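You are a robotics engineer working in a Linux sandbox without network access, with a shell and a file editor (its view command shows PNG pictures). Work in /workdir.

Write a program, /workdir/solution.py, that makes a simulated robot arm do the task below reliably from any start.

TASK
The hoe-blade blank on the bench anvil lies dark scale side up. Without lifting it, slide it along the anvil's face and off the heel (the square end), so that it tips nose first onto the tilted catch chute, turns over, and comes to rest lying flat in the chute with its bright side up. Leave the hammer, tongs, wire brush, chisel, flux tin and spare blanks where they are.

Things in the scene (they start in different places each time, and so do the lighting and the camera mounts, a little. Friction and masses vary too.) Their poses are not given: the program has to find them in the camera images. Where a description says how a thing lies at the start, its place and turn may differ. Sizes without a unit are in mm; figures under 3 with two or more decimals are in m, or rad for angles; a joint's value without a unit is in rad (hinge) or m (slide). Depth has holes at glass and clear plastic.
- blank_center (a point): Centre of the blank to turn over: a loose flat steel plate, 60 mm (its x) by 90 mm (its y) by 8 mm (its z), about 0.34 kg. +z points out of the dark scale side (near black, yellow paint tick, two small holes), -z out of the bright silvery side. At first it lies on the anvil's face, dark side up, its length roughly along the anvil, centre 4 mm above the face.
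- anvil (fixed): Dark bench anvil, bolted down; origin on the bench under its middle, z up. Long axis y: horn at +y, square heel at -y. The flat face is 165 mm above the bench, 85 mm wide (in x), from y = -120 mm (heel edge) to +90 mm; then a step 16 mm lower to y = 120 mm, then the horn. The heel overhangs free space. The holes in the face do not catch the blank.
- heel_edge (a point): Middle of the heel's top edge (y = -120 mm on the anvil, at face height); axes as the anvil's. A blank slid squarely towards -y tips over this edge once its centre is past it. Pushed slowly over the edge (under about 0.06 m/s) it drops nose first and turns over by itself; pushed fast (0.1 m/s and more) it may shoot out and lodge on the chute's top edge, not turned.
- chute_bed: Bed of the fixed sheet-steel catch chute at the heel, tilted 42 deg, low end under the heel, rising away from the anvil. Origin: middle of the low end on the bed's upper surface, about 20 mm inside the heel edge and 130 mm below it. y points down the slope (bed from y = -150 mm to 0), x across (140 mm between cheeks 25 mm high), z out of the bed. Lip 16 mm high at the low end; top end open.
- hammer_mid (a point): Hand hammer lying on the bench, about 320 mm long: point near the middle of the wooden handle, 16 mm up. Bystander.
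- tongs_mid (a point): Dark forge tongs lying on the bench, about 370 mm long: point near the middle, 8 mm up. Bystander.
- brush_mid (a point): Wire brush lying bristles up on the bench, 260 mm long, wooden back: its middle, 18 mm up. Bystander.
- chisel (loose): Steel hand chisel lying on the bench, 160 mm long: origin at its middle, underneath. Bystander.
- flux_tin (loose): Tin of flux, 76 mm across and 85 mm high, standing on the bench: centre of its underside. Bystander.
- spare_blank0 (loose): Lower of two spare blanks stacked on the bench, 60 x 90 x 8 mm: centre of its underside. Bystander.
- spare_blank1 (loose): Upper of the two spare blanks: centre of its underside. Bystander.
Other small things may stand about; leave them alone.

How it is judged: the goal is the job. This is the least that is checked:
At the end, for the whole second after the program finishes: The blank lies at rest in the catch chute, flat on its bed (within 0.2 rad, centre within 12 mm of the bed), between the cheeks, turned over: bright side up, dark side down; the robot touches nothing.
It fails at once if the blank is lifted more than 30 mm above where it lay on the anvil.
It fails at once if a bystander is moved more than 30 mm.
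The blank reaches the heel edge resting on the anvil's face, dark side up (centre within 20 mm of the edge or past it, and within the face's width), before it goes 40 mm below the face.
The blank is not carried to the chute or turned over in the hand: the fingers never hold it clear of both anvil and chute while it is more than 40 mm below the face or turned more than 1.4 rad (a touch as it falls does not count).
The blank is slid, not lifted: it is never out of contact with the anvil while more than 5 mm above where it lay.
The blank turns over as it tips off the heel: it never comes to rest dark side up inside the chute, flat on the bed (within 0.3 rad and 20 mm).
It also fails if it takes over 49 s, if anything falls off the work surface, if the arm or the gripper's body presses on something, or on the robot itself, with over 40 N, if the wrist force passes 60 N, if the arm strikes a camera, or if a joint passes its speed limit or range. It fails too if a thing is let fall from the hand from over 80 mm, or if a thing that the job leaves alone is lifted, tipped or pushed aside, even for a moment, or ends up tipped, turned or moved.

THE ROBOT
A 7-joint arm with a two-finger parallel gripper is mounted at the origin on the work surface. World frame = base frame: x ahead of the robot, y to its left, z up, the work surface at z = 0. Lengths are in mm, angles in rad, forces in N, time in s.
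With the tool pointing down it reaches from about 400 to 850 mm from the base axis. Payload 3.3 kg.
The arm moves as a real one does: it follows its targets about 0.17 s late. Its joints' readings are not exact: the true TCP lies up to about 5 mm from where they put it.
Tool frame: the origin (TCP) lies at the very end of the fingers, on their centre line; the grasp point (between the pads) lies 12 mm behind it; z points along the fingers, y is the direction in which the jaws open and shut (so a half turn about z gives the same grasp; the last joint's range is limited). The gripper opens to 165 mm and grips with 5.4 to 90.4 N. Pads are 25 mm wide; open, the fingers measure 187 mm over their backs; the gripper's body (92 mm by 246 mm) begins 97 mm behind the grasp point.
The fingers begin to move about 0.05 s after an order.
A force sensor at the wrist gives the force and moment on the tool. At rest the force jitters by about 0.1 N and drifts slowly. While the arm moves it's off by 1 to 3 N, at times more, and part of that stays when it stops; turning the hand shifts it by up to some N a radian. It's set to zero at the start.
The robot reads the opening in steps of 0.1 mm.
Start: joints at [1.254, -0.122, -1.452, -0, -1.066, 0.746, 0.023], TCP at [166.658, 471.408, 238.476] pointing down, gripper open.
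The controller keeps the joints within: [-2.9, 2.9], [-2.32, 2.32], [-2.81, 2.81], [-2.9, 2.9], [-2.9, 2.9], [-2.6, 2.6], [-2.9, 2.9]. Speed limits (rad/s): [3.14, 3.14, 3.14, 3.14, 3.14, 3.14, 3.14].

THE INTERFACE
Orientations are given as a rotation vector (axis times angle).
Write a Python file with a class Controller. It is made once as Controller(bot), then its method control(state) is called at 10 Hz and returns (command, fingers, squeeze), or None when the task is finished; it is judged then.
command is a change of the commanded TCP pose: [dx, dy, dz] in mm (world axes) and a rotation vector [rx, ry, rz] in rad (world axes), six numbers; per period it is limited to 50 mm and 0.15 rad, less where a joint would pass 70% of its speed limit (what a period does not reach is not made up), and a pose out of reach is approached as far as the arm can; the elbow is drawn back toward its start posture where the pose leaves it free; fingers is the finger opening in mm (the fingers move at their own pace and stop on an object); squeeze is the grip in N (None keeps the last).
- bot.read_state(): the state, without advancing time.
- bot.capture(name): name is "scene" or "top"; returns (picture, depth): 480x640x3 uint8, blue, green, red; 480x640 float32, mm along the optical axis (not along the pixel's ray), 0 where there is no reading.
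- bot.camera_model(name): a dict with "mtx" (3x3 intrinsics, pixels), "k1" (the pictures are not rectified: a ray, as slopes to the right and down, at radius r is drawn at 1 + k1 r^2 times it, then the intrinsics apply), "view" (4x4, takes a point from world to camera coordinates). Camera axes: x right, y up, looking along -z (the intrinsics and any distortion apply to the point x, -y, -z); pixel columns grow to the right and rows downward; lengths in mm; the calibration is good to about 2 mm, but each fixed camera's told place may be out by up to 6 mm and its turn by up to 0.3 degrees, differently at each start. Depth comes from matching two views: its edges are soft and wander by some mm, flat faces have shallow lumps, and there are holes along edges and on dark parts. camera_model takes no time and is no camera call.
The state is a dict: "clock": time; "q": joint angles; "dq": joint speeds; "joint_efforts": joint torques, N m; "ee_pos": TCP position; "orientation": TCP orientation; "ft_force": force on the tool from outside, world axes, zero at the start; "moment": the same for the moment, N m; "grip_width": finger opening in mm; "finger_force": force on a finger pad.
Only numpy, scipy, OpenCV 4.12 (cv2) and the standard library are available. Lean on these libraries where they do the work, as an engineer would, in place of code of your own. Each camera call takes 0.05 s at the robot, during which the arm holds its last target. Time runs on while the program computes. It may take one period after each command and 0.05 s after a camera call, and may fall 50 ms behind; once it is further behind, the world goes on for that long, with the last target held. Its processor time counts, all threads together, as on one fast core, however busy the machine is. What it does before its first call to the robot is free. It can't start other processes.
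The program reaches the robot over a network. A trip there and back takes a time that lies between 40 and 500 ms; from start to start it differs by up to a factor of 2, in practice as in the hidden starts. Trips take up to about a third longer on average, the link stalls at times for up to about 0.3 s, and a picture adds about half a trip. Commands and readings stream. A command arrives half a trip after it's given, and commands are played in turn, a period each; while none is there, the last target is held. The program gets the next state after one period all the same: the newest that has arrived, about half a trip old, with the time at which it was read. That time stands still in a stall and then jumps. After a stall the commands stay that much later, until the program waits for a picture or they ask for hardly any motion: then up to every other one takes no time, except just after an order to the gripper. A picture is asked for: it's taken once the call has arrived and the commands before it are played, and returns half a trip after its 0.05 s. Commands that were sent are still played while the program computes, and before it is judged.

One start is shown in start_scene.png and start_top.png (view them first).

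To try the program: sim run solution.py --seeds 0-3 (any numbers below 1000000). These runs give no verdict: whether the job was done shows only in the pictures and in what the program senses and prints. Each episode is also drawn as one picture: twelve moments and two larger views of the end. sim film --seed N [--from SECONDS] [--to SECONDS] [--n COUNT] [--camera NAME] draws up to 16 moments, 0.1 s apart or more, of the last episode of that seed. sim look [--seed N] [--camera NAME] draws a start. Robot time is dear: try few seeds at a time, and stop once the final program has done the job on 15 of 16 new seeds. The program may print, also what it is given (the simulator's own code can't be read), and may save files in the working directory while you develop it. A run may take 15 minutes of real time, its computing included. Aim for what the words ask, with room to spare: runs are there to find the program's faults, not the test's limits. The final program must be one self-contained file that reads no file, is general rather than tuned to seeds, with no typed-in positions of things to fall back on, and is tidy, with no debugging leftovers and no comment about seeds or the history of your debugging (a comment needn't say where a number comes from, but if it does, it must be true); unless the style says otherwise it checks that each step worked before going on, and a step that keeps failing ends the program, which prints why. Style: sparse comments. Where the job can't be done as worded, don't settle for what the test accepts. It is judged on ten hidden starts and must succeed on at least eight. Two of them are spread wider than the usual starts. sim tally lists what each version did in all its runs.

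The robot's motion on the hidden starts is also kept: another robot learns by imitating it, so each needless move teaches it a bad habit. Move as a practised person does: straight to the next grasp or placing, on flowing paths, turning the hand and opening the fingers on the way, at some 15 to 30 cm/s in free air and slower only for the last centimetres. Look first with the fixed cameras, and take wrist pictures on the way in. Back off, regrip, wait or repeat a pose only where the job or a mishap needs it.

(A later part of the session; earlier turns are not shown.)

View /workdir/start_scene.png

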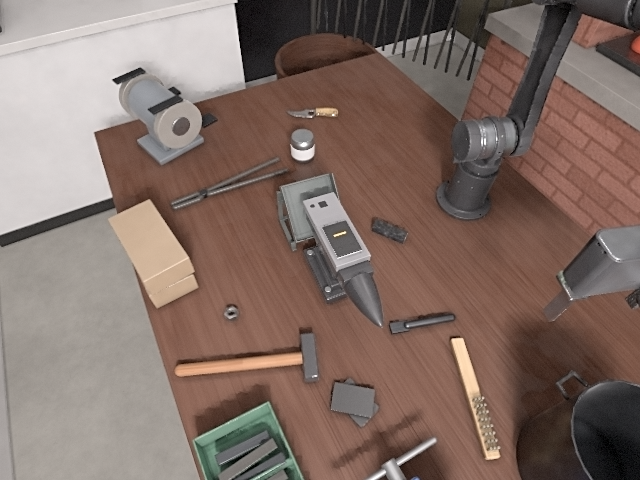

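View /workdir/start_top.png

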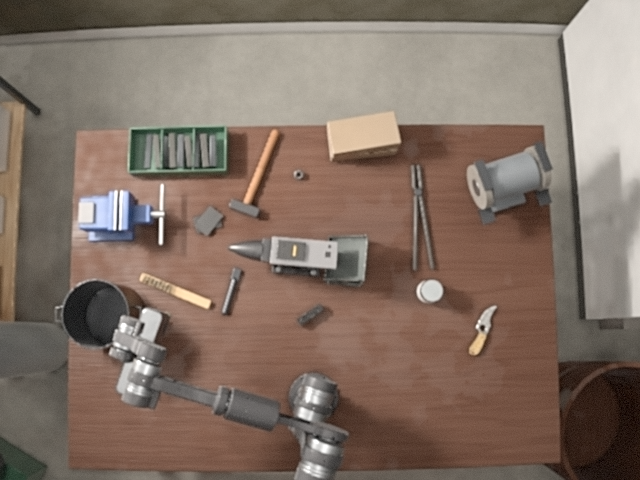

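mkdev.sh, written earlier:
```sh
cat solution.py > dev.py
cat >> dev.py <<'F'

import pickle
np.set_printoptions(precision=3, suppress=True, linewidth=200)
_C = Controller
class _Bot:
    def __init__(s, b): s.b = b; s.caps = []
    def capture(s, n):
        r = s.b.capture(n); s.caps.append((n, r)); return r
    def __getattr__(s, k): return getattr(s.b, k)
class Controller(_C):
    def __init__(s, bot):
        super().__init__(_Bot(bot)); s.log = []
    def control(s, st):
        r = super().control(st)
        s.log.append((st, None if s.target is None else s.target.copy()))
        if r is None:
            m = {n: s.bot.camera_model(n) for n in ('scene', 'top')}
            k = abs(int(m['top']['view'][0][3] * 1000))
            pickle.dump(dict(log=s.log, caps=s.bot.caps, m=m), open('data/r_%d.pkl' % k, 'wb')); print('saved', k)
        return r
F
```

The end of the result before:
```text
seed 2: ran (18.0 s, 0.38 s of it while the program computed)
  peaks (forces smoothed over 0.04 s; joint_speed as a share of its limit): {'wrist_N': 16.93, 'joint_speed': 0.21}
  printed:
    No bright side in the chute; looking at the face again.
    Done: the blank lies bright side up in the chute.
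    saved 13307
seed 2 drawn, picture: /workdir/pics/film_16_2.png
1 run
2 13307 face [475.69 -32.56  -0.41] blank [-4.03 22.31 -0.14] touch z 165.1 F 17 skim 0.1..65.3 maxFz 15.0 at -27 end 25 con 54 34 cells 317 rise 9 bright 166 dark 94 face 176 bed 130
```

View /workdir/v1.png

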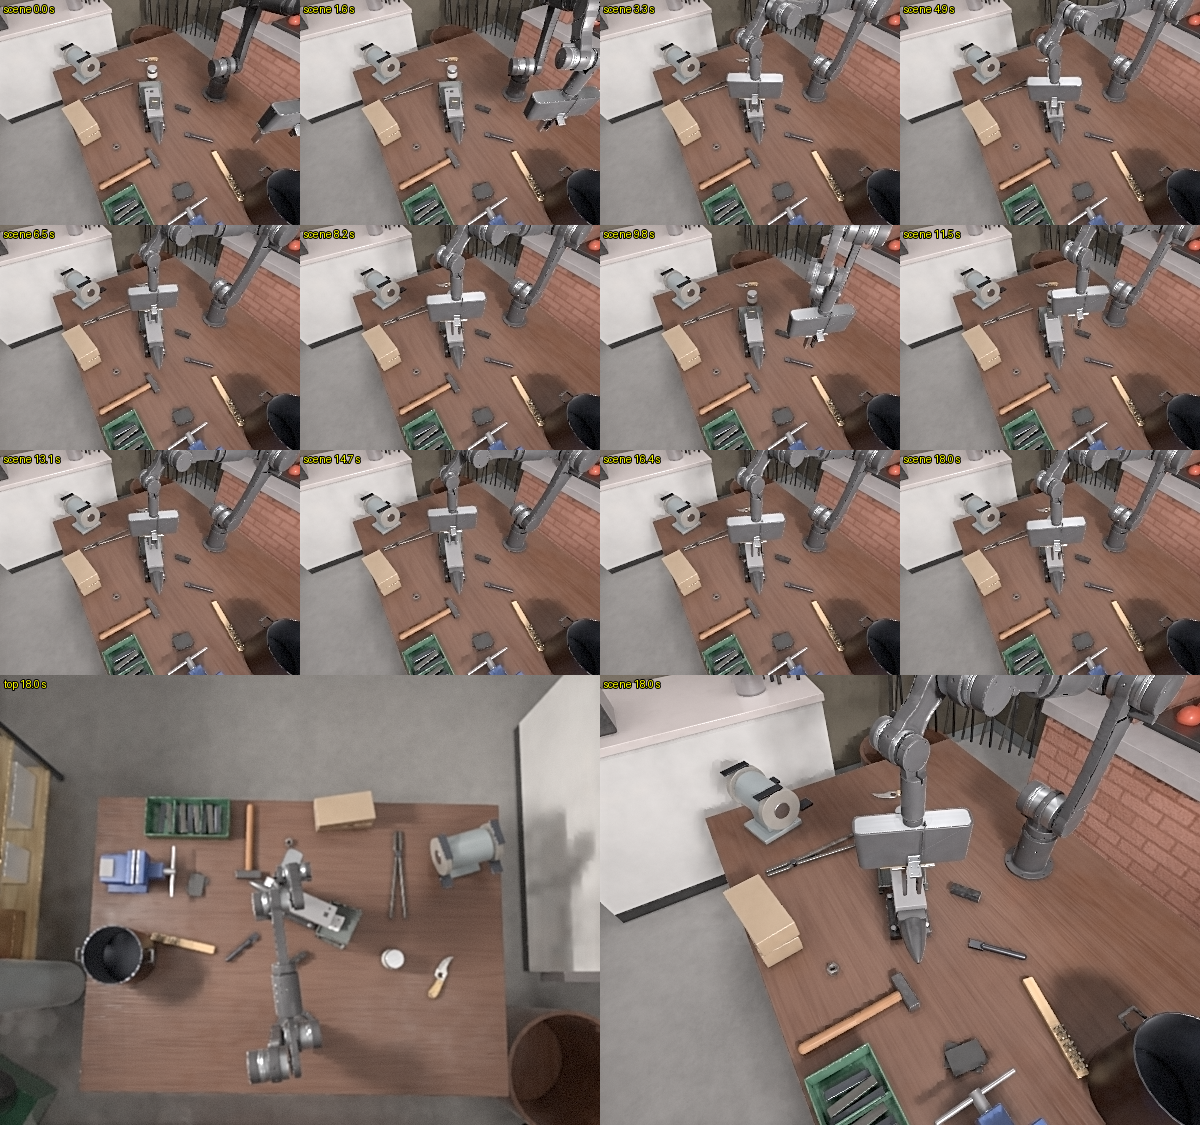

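```bash
cd /workdir; cat solution.py; sim run solution.py --seeds 100-107 | tee o4.txt
cat > ends.py <<'E'
import re,sys,cv2,numpy as np
T=[]
for s,p in re.findall(r'seed (\d+) drawn, picture: (\S+)',open(sys.argv[1]).read()):
    im=cv2.resize(cv2.imread(p)[810:980,250:420],(440,440),interpolation=cv2.INTER_CUBIC); cv2.putText(im,s,(5,22),0,.8,(0,255,255),2); T.append(im)
while len(T)%4: T.append(T[0]*0)
cv2.imwrite('v0.png',np.vstack([np.hstack(T[i:i+4]) for i in range(0,len(T),4)]))
E
python3 ends.py o4.txt
```

View /workdir/v0.png

```text
"""Slide the hoe-blade blank off the anvil's heel so that it turns over into the chute."""
import cv2
import numpy as np
from scipy import ndimage, optimize
from scipy.interpolate import BPoly
from scipy.spatial.distance import cdist
from scipy.spatial.transform import Rotation

PERIOD = 0.1

# Poses are (x, y, yaw). The face's frame lies at its middle, with y towards the horn.
FACE_Z = 165.0
FACE_SIZE = np.array([85.0, 210.0])
STEP_DROP = 16.0
HORN_DROP = 12.0
HEEL_Y = -FACE_SIZE[1] / 2
BLANK_SIZE = np.array([60.0, 90.0])
BLANK_THICK = 8.0

CHUTE_TILT = np.radians(42)
CHUTE_FOOT_Y = HEEL_Y + 20
CHUTE_FOOT_Z = FACE_Z - 130
MIN_CONTRAST = 18.0

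FINGER_HALF_WIDTH = 12.5
OPENING = 24.0  # two spaced fingertips keep the blank square as they push
SQUEEZE = 40.0
TCP_ERROR = 5.0
SKIM = 2.2  # fingertips above the face while sliding
OVERRUN = 15.0  # how far past the heel edge the blank's centre is pushed
TRAVEL_Z = FACE_Z + 60

FREE_SPEED = 280.0
TOUCH_SPEED = 14.0
SLIDE_SPEED = 80.0
TIP_SPEED = 30.0
ACCELERATION = 500.0
TOUCH_LEAD = 4.0
TOUCH_FORCE = 4.0
JAM_FORCE = 20.0
ATTEMPTS = 3

UP = np.array([0.0, 0.0, 1.0, 0.0])


class Failure(Exception):
    pass


def turn(yaw):
    c, s = np.cos(yaw), np.sin(yaw)
    return np.array([[c, -s], [s, c]])


def wrap(angle, period=2 * np.pi):
    return (angle + period / 2) % period - period / 2


def to_world(pose, xy):
    return np.asarray(xy) @ turn(pose[2]).T + pose[:2]


def to_local(pose, xy):
    return (np.asarray(xy) - pose[:2]) @ turn(pose[2])


def grid(xs, ys):
    return np.stack(np.meshgrid(xs, ys), -1).reshape(-1, 2)


class Camera:
    """A fixed camera, levelled against the bench, with its latest picture."""

    def __init__(self, bot, name):
        self.bot, self.name = bot, name
        model = bot.camera_model(name)
        self.mtx, self.k1 = np.asarray(model["mtx"]), model["k1"]
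        view = np.diag([1, -1, -1]) @ np.asarray(model["view"])[:3]
        self.rot = view[:, :3]
        self.eye = -view[:, 3] @ self.rot
        self.capture()
        self.level()

    def capture(self):
        picture, self.depth = self.bot.capture(self.name)
        # In the weakest colour channel bare steel is bright, while yellow paint and wood are not.
        self.grey = cv2.GaussianBlur(picture.min(2).astype(np.float32), (0, 0), 0.6)

    def level(self):
        cloud = self.cloud(8)
        bench = cloud[(abs(cloud[:, 2]) < 25) & in_workspace(cloud)]
        if len(bench) < 100:
            raise Failure("the bench is not in the depth picture")
        terms = np.c_[bench[:, :2] - self.eye[:2], np.ones(len(bench))]
        plane = optimize.least_squares(lambda p: terms @ p - bench[:, 2], [0, 0, np.median(bench[:, 2])],
                                       jac=lambda p: terms.copy(), loss="cauchy", f_scale=3.0, x_scale="jac").x
        self.rot = self.rot @ Rotation.from_rotvec([plane[1], -plane[0], 0]).as_matrix()

    def cloud(self, stride):
        v, u = stride * np.array(np.nonzero(self.depth[::stride, ::stride]))
        pixels = np.stack([u, v], -1)[:, None].astype(float)
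        rays = cv2.undistortPoints(pixels, self.mtx, np.array([self.k1, 0, 0, 0]))[:, 0]
        points = np.c_[rays, np.ones(len(rays))] * self.depth[v, u, None]
        return np.einsum("ni,ij->nj", points, self.rot) + self.eye

    def pixels(self, xy, z):
        points = np.stack(np.broadcast_arrays(xy[..., 0], xy[..., 1], z), -1)
        cam = (points - self.eye) @ self.rot.T
        rays = cam[..., :2] / cam[..., 2:]
        rays *= 1 + self.k1 * (rays ** 2).sum(-1, keepdims=True)
        return rays * np.diag(self.mtx)[:2] + self.mtx[:2, 2]

    def sample(self, image, xy, z, order):
        uv = self.pixels(xy, z)
        return ndimage.map_coordinates(image, [uv[..., 1], uv[..., 0]], order=order, mode="nearest")

    def shade(self, xy, z):
        return self.sample(self.grey, xy, z, 1)

    def distance(self, xy, z):
        return self.sample(self.depth, xy, z, 0)


def in_workspace(cloud):
    reach = np.hypot(cloud[:, 0], cloud[:, 1])
    return (cloud[:, 0] > 0) & (reach > 200) & (reach < 1000)


def outline(size):
    """Points along a rectangle's edges, and their outward normals."""
    w, l = size / 2
    sides = grid([-w, w], np.linspace(4 - l, l - 4, int(l / 2.5)))
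    ends = grid(np.linspace(4 - w, w - 4, int(w / 2.5)), [-l, l])
    return np.vstack([sides, ends]), np.vstack([np.sign(sides) * [1, 0], np.sign(ends) * [0, 1]])


def fit_plate(camera, size, z, wall, sign, centres, yaws):
    """Pose and edge contrast of a level plate that is brighter (sign 1) or darker (-1) than its surround.

    Where a side wall faces the camera, the surround is sampled below that wall.
    """
    edge, normal = outline(size)
    eye = to_local(np.r_[centres.mean(0), yaws.mean()], camera.eye[:2])
    outer_z = z - wall * (((eye - edge) * normal).sum(1) > 0)

    def contrast(centre, yaw):
        inner = camera.shade(centre[..., None, :] + (edge - 2.5 * normal) @ turn(yaw).T, z)
        outer = camera.shade(centre[..., None, :] + (edge + 2.5 * normal) @ turn(yaw).T, outer_z)
        return sign * (inner - outer).mean(-1)

    scores = np.array([contrast(centres, yaw) for yaw in yaws])
    i, j = np.unravel_index(scores.argmax(), scores.shape)
    start = np.r_[centres[j], yaws[i]]
    simplex = np.vstack([start, start + np.diag([1.5, 1.5, 0.03])])
    fit = optimize.minimize(lambda p: -contrast(p[:2], p[2]), start, method="Nelder-Mead",
                            options=dict(initial_simplex=simplex, xatol=0.05, fatol=0.02))
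    return fit.x, -fit.fun


def face_candidates(cloud):
    """Rough poses of the patches at face height that are about the face's size."""
    level = cloud[(abs(cloud[:, 2] - FACE_Z - 7) < 16) & in_workspace(cloud), :2]
    if not len(level):
        return
    cells = ((level - level.min(0)) / 10).astype(int)
    occupied = np.zeros(cells.max(0) + 1, bool)
    occupied[tuple(cells.T)] = True
    labels = ndimage.label(occupied, np.ones((3, 3)))[0][tuple(cells.T)]
    for label in np.flatnonzero(np.bincount(labels) > 100):
        patch = level[labels == label]
        spread, axes = np.linalg.eigh(np.cov(patch.T))
        width, length = np.sqrt(12 * spread)
        if not (60 < width < 120 and 160 < length < 350):
            continue
        pose = np.r_[patch.mean(0), np.arctan2(-axes[0, 1], axes[1, 1])]
        x, y = to_local(pose, cloud[:, :2]).T
        horn = (abs(x) < 25) & (abs(abs(y) - 140) < 25) & (abs(cloud[:, 2] - FACE_Z + STEP_DROP) < 14)
        if y[horn].sum() < 0:
            pose[2] += np.pi
        heel = np.percentile(to_local(pose, patch)[:, 1], 1)
        yield np.r_[to_world(pose, [0, heel - HEEL_Y]), wrap(pose[2])]


def fit_face(camera, guess):
    offsets = np.arange(-21, 22, 3.0)
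    return fit_plate(camera, FACE_SIZE, FACE_Z, STEP_DROP, 1, to_world(guess, grid(offsets, offsets)),
                     guess[2] + np.linspace(-0.08, 0.08, 5))


def find_face(scene, top):
    """The face's pose as each of the two cameras sees it."""
    for camera in (scene, top):
        for guess in face_candidates(camera.cloud(2)):
            scene_face, scene_contrast = fit_face(scene, guess)
            top_face, top_contrast = fit_face(top, scene_face)
            if min(scene_contrast, top_contrast) > MIN_CONTRAST:
                return scene_face, top_face
    raise Failure("the anvil's face was not found")


def fit_blank(camera, face):
    """The blank's pose in the face's frame, and its edge contrast."""
    centres = to_world(face, grid(np.arange(-28, 29, 4.0), np.arange(-104, 81, 4.0)))
    pose, contrast = fit_plate(camera, BLANK_SIZE, FACE_Z + BLANK_THICK, 0, -1, centres,
                               face[2] + np.linspace(-0.6, 0.6, 13))
    return np.r_[to_local(face, pose[:2]), pose[2] - face[2]], contrast


def scale_shade(camera, face, blank):
    """Brightness of the blank's dark side."""
    points = to_world(face, to_world(blank, outline(0.7 * BLANK_SIZE)[0]))
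    return np.median(camera.shade(points, FACE_Z + BLANK_THICK))


def read_chute(camera, face):
    """Brightness and depth of the lower bed where it is clear of the heel, in cells of 10 square mm."""
    x, slope = grid(np.arange(-62, 63, 4.0), np.arange(45, 110, 2.5)).T
    y, z = turn(-CHUTE_TILT) @ [-slope, np.full(len(x), BLANK_THICK)]
    cells = to_world(face, np.c_[x, CHUTE_FOOT_Y + y]), CHUTE_FOOT_Z + z
    return camera.shade(*cells), camera.distance(*cells)


def lies_bright_side_up(before, after, dark):
    """Whether a patch brighter than the dark side has appeared, close above the bed."""
    bright = after[0] > np.maximum(1.3 * before[0] + 10, 1.15 * dark)
    return bright.sum() > 80 and np.median((before[1] - after[1])[bright]) < 25


def bezier(*poses):
    return BPoly(np.array(poses, float)[:, None], [0, 1])(np.linspace(0, 1, 200))


def timed(path, limit, end_speed=0.0):
    """Resample a path of (x, y, z, yaw) to one pose a period, within a speed limit and the acceleration."""
    ds = np.maximum(np.linalg.norm(np.diff(path[:, :3], axis=0), axis=1), 1e-9)
    s = np.r_[0, ds.cumsum()]
    cap = np.ones(len(s)) * limit
    cap[[0, -1]] = 0.0, end_speed
    speed = np.sqrt((cap ** 2 + 2 * ACCELERATION * abs(s[:, None] - s)).min(1))
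    t = np.r_[0, (2 * ds / (speed[1:] + speed[:-1])).cumsum()]
    ticks = np.linspace(0, t[-1], int(np.ceil(t[-1] / PERIOD)) + 1)[1:]
    return np.stack([np.interp(ticks, t, column) for column in path.T], -1)


class Controller:
    """Hand poses are (x, y, z, yaw): fingers down, jaws opening in the direction yaw."""

    def __init__(self, bot):
        self.bot = bot
        self.state = None
        self.history = []
        self.target = None
        self.face = None
        self.job = self.run()

    def control(self, state):
        self.state = state
        self.history.append(state)
        try:
            pose = next(self.job)
        except StopIteration:
            return None
        except Failure as failure:
            print("Stopped:", failure)
            return None
        dx, dy, dz, dyaw = pose - self.target
        self.target = pose
        return [dx, dy, dz, 0.0, 0.0, dyaw], OPENING, SQUEEZE

    def run(self):
        jaws = Rotation.from_rotvec(self.state["orientation"]).apply([0, 1, 0])
        self.target = home = np.r_[self.state["ee_pos"], wrap(np.arctan2(jaws[1], jaws[0]), np.pi)]
        scene, top = Camera(self.bot, "scene"), Camera(self.bot, "top")
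        scene_face, top_face = find_face(scene, top)
        self.face = 0.75 * scene_face + 0.25 * top_face
        empty_chute = read_chute(top, top_face)

        for attempt in range(ATTEMPTS):
            if attempt:
                print("No bright side in the chute; looking at the face again.")
                yield from timed(bezier(self.target, (self.target + home) / 2), FREE_SPEED)
                scene.capture()
                top.capture()
            blank, contrast = max(fit_blank(scene, scene_face), fit_blank(top, top_face), key=lambda fit: fit[1])
            if contrast < MIN_CONTRAST:
                raise Failure("the blank is seen neither on the face nor bright side up in the chute")
            dark = scale_shade(top, top_face, blank)
            yield from self.approach(blank)
            face_z = yield from self.find_face_height()
            yield from self.rise_clear_of(face_z)
            yield from self.slide(blank, face_z + SKIM, OVERRUN * (1 + attempt / 2))
            yield from self.withdraw()
            top.capture()
            if lies_bright_side_up(empty_chute, read_chute(top, top_face), dark):
                print("Done: the blank lies bright side up in the chute.")
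                return
        raise Failure(f"the blank is not bright side up in the chute after {ATTEMPTS} pushes")

    def hand_pose(self, xy, z, yaw):
        """The hand pose for a place and yaw given in the face's frame."""
        yaw = self.target[3] + wrap(self.face[2] + yaw - self.target[3], np.pi)
        return np.r_[to_world(self.face, xy), z, yaw]

    def recent(self, key, count):
        return np.array([state[key] for state in self.history[-count:]])

    def approach(self, blank):
        """Swing in and down to just above the strip of face behind the blank."""
        room = FACE_SIZE[1] / 2 - to_world(blank, [0, BLANK_SIZE[1] / 2])[1]
        gap = np.clip(0.55 * room, 7, 14)
        behind = to_world(blank, [0, BLANK_SIZE[1] / 2 + gap + FINGER_HALF_WIDTH])
        above = self.hand_pose(behind, max(self.target[2], TRAVEL_Z), blank[2])
        hover = self.hand_pose(behind, FACE_Z + TCP_ERROR + 1, blank[2])
        path = bezier(self.target, above, above, hover)
        poses = timed(path, FREE_SPEED, end_speed=TOUCH_SPEED)
        yield from poses[:-7]
        # The resting arm sags below its target, so the target's true height shows only under way.
        trail = self.recent("ee_pos", len(poses) - 7)
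        nearest = cdist(trail[:, :2], path[:, :2]).argmin(1)
        self.target = self.target + UP * np.percentile(trail[:, 2] - path[nearest, 2], 80)
        yield from poses[-7:]

    def touch_down(self):
        """Lower the fingertips until they touch, and return their height then."""
        for _ in range(80):
            z = self.state["ee_pos"][2]
            load = self.state["ft_force"][2] - np.median(self.recent("ft_force", 15)[:, 2])
            if load > TOUCH_FORCE and z < FACE_Z + BLANK_THICK + TCP_ERROR:
                return z
            if z < FACE_Z - STEP_DROP - 2 * TCP_ERROR:
                break
            # Leading the last reading by so little bounds the force however late the link is.
            yield self.target - UP * np.clip(self.target[2] - z + TOUCH_LEAD, 0, TOUCH_SPEED * PERIOD)
        yield from self.withdraw()
        raise Failure("the fingertips did not meet the anvil")

    def find_face_height(self):
        """The face's height as the arm reads it: the blank is too thin to push without knowing it."""
        z = yield from self.touch_down()
        if z > FACE_Z + 0.55 * BLANK_THICK:
            print("Touched at the height of the blank's top; setting down further back.")
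            yield from self.rise_clear_of(z)
            back = np.r_[turn(self.face[2]) @ [0, 9], 0, 0]
            yield from timed(bezier(self.target, self.target + back), SLIDE_SPEED)
            z = yield from self.touch_down()
        if z < FACE_Z - STEP_DROP / 2:
            print("Touched the step or the horn's root; rising to the face.")
            z = np.clip(FACE_Z, z + HORN_DROP, z + STEP_DROP)
        if abs(z - FACE_Z) > TCP_ERROR + 2:
            yield from self.withdraw()
            raise Failure(f"the fingertips touched something {z - FACE_Z:+.0f} mm from the face's height")
        return z

    def rise_clear_of(self, z):
        for _ in range(20):
            yield self.target + UP * min(z + SKIM - self.target[2], SLIDE_SPEED * PERIOD)
            if self.state["ee_pos"][2] > z - 1:
                return
        raise Failure("the hand did not rise")

    def slide(self, blank, z, overrun):
        """Push the blank over the heel, steering it square and towards the middle on the way."""
        start = to_local(self.face, self.target[:2])
        end = np.array([blank[0] / 2, HEEL_Y - overrun + BLANK_SIZE[1] / 2 + FINGER_HALF_WIDTH])
        length = start[1] - end[1]
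        path = bezier(self.hand_pose(start, z, blank[2]),
                      self.hand_pose(start - turn(blank[2]) @ [0, length / 6], z, blank[2]),
                      self.hand_pose(end + [0, length / 2], z, 0),
                      self.hand_pose(end + [0, length / 4], z, 0),
                      self.hand_pose(end, z, 0))
        to_edge = np.linalg.norm(path[:, :2] - path[-1, :2], axis=1) - overrun
        free = np.median(self.recent("ft_force", 25), axis=0)
        for pose in timed(path, np.interp(to_edge, [20, 40], [TIP_SPEED, SLIDE_SPEED])):
            if np.linalg.norm((self.state["ft_force"] - free)[:2]) > JAM_FORCE:
                print("The push met resistance; backing off.")
                return
            yield pose

    def withdraw(self):
        """Rise and draw back over the step, which leaves the chute open to the top camera."""
        above = np.r_[self.target[:2], TRAVEL_Z, self.target[3]]
        clear = self.hand_pose([0, FACE_SIZE[1] / 2], TRAVEL_Z, 0)
        yield from timed(bezier(self.target, above, above, clear), FREE_SPEED)
seed 100: ran (10.14 s, 0.23 s of it while the program computed)
  peaks (forces smoothed over 0.04 s; joint_speed as a share of its limit): {'wrist_N': 16.52, 'joint_speed': 0.2}
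  printed:
    Done: the blank lies bright side up in the chute.
seed 101: ran (10.09 s, 0.23 s of it while the program computed)
  peaks (forces smoothed over 0.04 s; joint_speed as a share of its limit): {'wrist_N': 14.33, 'joint_speed': 0.28}
  printed:
    Done: the blank lies bright side up in the chute.
seed 102: ran (9.83 s, 0.24 s of it while the program computed)
  peaks (forces smoothed over 0.04 s; joint_speed as a share of its limit): {'wrist_N': 17.94, 'joint_speed': 0.21}
  printed:
    Done: the blank lies bright side up in the chute.
seed 103: ran (10.31 s, 0.23 s of it while the program computed)
  peaks (forces smoothed over 0.04 s; joint_speed as a share of its limit): {'wrist_N': 17.03, 'joint_speed': 0.33}
  printed:
    Done: the blank lies bright side up in the chute.
seed 104: ran (10.19 s, 0.23 s of it while the program computed)
  peaks (forces smoothed over 0.04 s; joint_speed as a share of its limit): {'wrist_N': 11.08, 'joint_speed': 0.18}
  printed:
    Done: the blank lies bright side up in the chute.
seed 105: ran (10.26 s, 0.23 s of it while the program computed)
  peaks (forces smoothed over 0.04 s; joint_speed as a share of its limit): {'wrist_N': 18.02, 'joint_speed': 0.24}
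  printed:
    Done: the blank lies bright side up in the chute.
seed 106: ran (10.72 s, 0.31 s of it while the program computed)
  peaks (forces smoothed over 0.04 s; joint_speed as a share of its limit): {'wrist_N': 16.16, 'joint_speed': 0.26}
  printed:
    Done: the blank lies bright side up in the chute.
seed 107: ran (10.26 s, 0.3 s of it while the program computed)
  peaks (forces smoothed over 0.04 s; joint_speed as a share of its limit): {'wrist_N': 17.01, 'joint_speed': 0.28}
  printed:
    Done: the blank lies bright side up in the chute.
seed 100 drawn, picture: /workdir/pics/film_24_100.png
seed 101 drawn, picture: /workdir/pics/film_24_101.png
seed 102 drawn, picture: /workdir/pics/film_24_102.png
seed 103 drawn, picture: /workdir/pics/film_24_103.png
seed 104 drawn, picture: /workdir/pics/film_24_104.png
seed 105 drawn, picture: /workdir/pics/film_24_105.png
seed 106 drawn, picture: /workdir/pics/film_24_106.png
seed 107 drawn, picture: /workdir/pics/film_24_107.png
8 run
```

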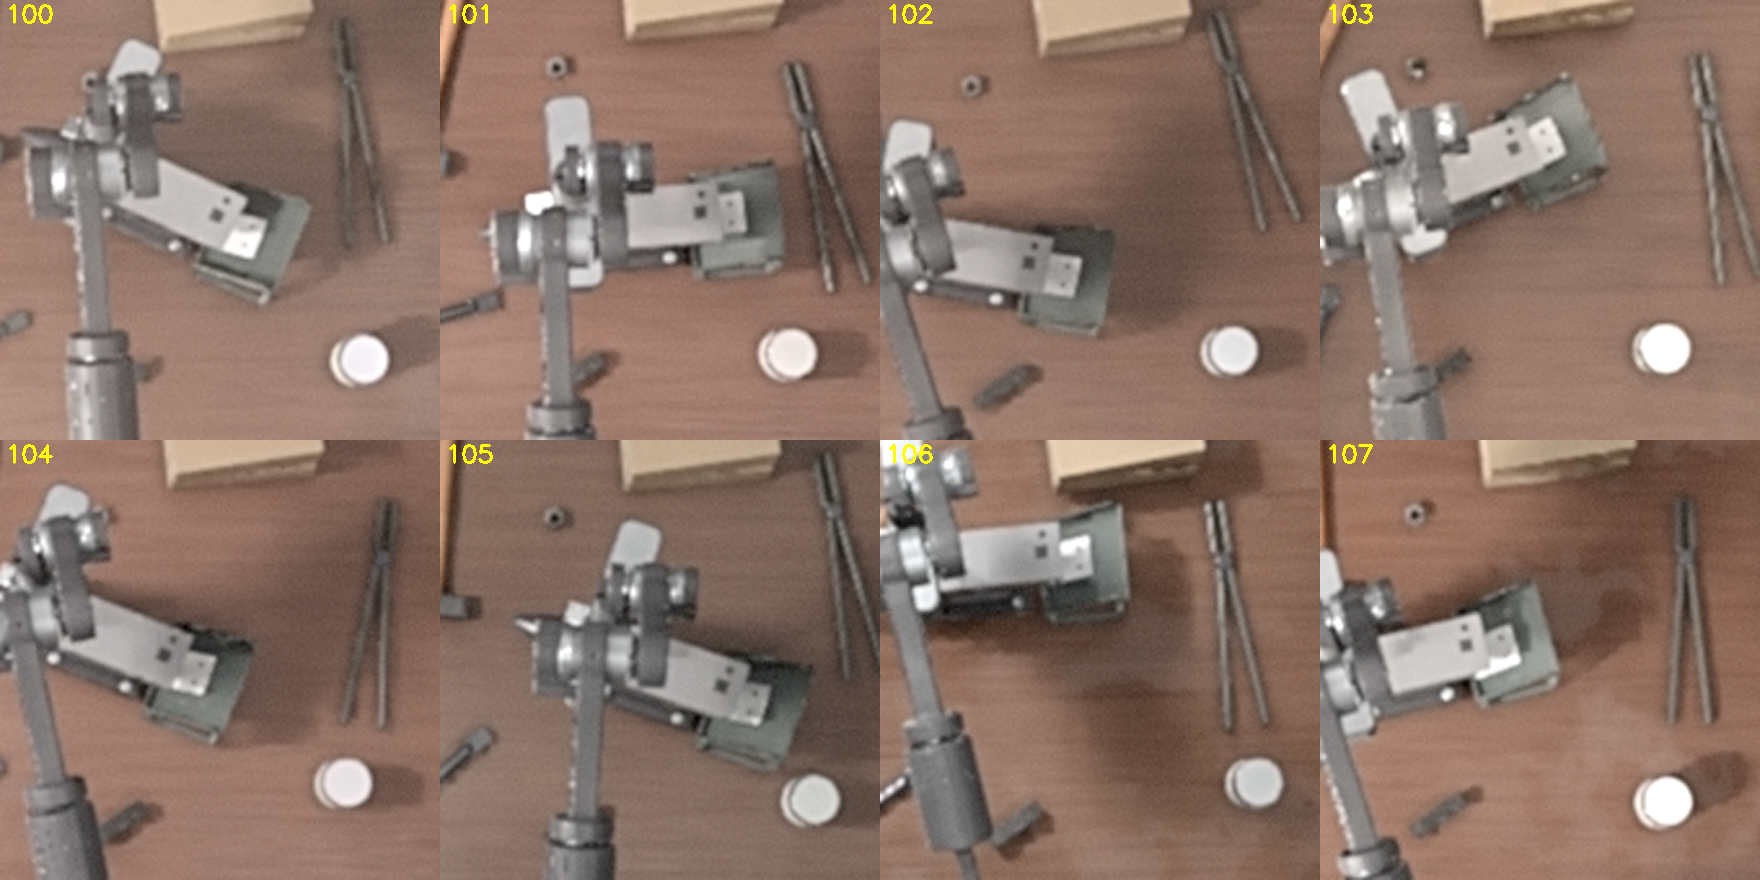

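```bash
cd /workdir; sim run solution.py --seeds 108-115 | tee o5.txt | grep -v drawn; python3 ends.py o5.txt; sim tally; cp $(grep -o '/workdir/pics/\S*_112.png' o5.txt) v1.png
```

View /workdir/v0.png

View /workdir/v1.png

```text
seed 108: ran (10.56 s, 0.26 s of it while the program computed)
  peaks (forces smoothed over 0.04 s; joint_speed as a share of its limit): {'wrist_N': 13.99, 'joint_speed': 0.27}
  printed:
    Done: the blank lies bright side up in the chute.
seed 109: ran (10.46 s, 0.27 s of it while the program computed)
  peaks (forces smoothed over 0.04 s; joint_speed as a share of its limit): {'wrist_N': 14.07, 'joint_speed': 0.24}
  printed:
    Done: the blank lies bright side up in the chute.
seed 110: ran (10.36 s, 0.29 s of it while the program computed)
  peaks (forces smoothed over 0.04 s; joint_speed as a share of its limit): {'wrist_N': 11.52, 'joint_speed': 0.22}
  printed:
    Done: the blank lies bright side up in the chute.
seed 111: ran (10.26 s, 0.21 s of it while the program computed)
  peaks (forces smoothed over 0.04 s; joint_speed as a share of its limit): {'wrist_N': 13.15, 'joint_speed': 0.31}
  printed:
    Done: the blank lies bright side up in the chute.
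seed 112: ran (9.74 s, 0.24 s of it while the program computed)
  peaks (forces smoothed over 0.04 s; joint_speed as a share of its limit): {'wrist_N': 17.54, 'joint_speed': 0.25}
  printed:
    Done: the blank lies bright side up in the chute.
seed 113: ran (10.07 s, 0.24 s of it while the program computed)
  peaks (forces smoothed over 0.04 s; joint_speed as a share of its limit): {'wrist_N': 11.9, 'joint_speed': 0.3}
  printed:
    Done: the blank lies bright side up in the chute.
seed 114: ran (10.44 s, 0.32 s of it while the program computed)
  peaks (forces smoothed over 0.04 s; joint_speed as a share of its limit): {'wrist_N': 13.36, 'joint_speed': 0.24}
  printed:
    Done: the blank lies bright side up in the chute.
seed 115: ran (9.83 s, 0.24 s of it while the program computed)
  peaks (forces smoothed over 0.04 s; joint_speed as a share of its limit): {'wrist_N': 13.54, 'joint_speed': 0.3}
  printed:
    Done: the blank lies bright side up in the chute.
8 run
version 1, grab.py: 8 runs, on seeds 0-7; peak wrist force 0 N, highest fall 0 mm, largest shift of a thing to be left alone 0 mm
version 2, dev.py: 1 runs, on seeds 0; peak wrist force 10 N, highest fall 35 mm, largest shift of a thing to be left alone 0 mm
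version 3, dev.py: 4 runs, on seeds 1,5-7; peak wrist force 15 N, highest fall 60 mm, largest shift of a thing to be left alone 0 mm
version 4, dev_-13.py: 1 runs, on seeds 4; peak wrist force 12 N, highest fall 18 mm, largest shift of a thing to be left alone 0 mm
version 5, dev_17.py: 1 runs, on seeds 5; peak wrist force 10 N, highest fall 58 mm, largest shift of a thing to be left alone 0 mm
version 6, dev_short.py: 1 runs, on seeds 2; peak wrist force 17 N, highest fall 20 mm, largest shift of a thing to be left alone 0 mm
version 7, solution.py as it stands: 16 runs, on seeds 100-115; peak wrist force 18 N, highest fall 69 mm, largest shift of a thing to be left alone 0 mm
```

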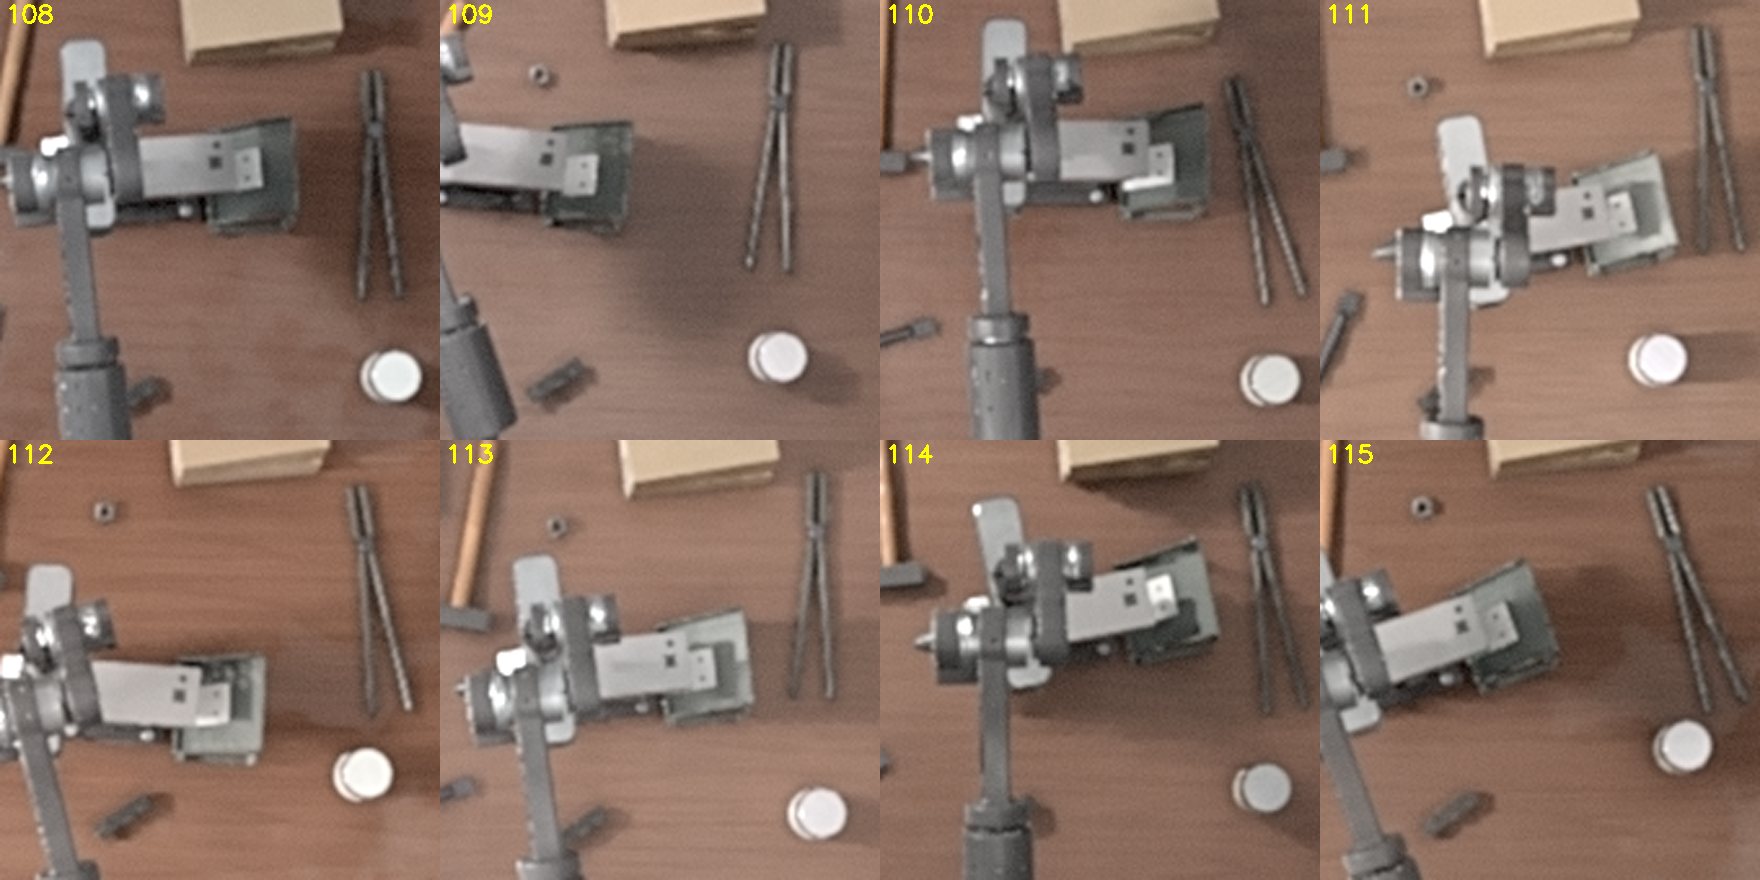

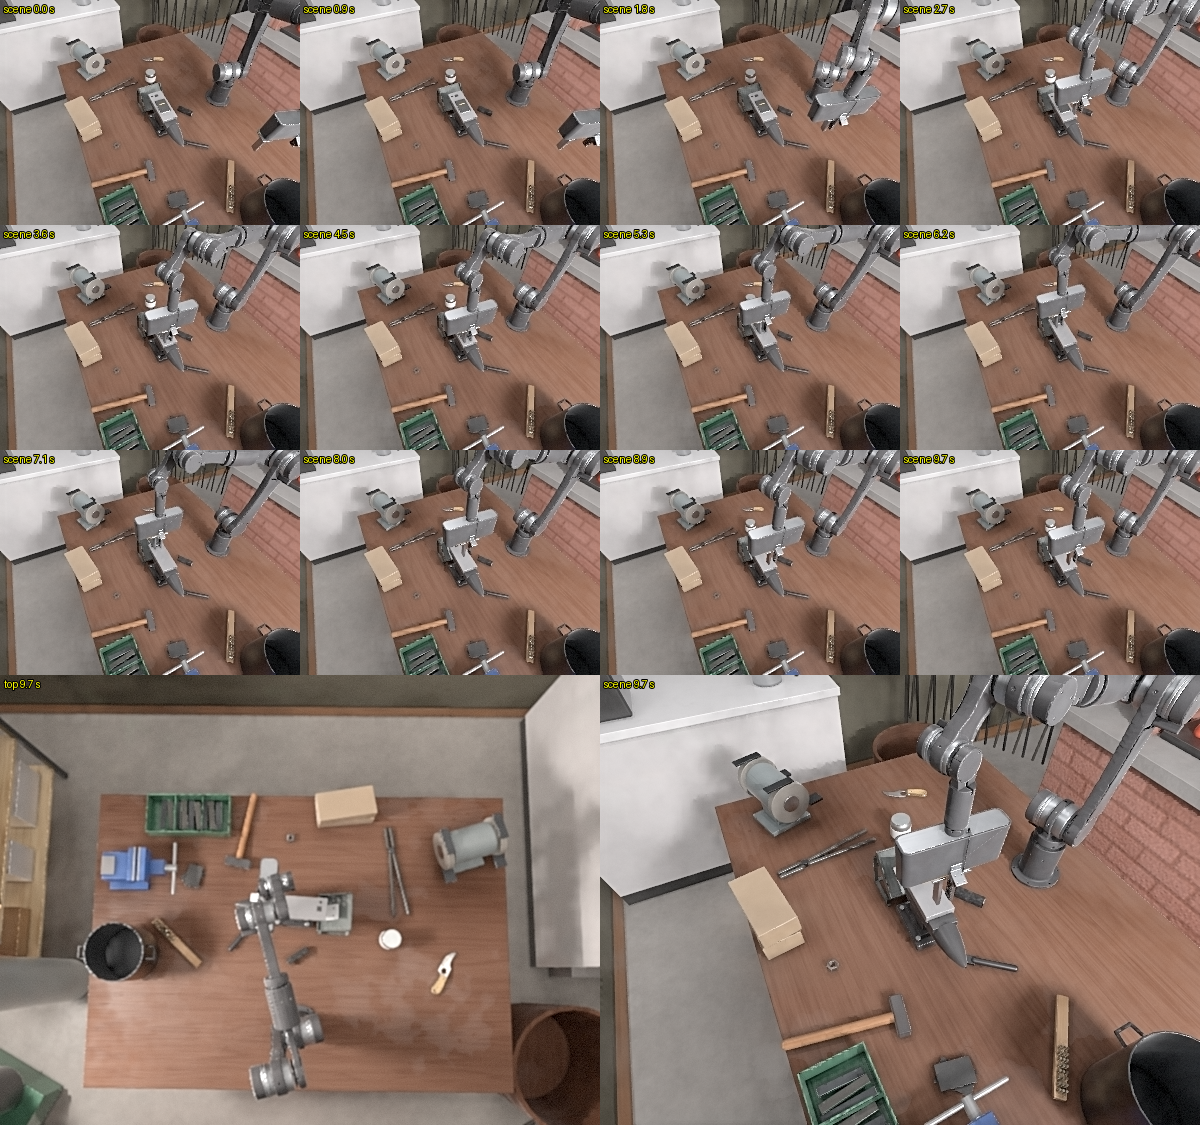

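```bash
cd /workdir; rm -rf data __pycache__ dev.py dev_*.py grab.py lg.py mkdev.sh perc.py t.py t3.py viz.py cal.py cal2.py endv.py ends.py rep.py o[1-5].txt v0.png v1.png; ls; sim tally | tail -1
```

```text
pics
solution.py
start_scene.png
start_top.png
version 7, solution.py as it stands: 16 runs, on seeds 100-115; peak wrist force 18 N, highest fall 69 mm, largest shift of a thing to be left alone 0 mm
```

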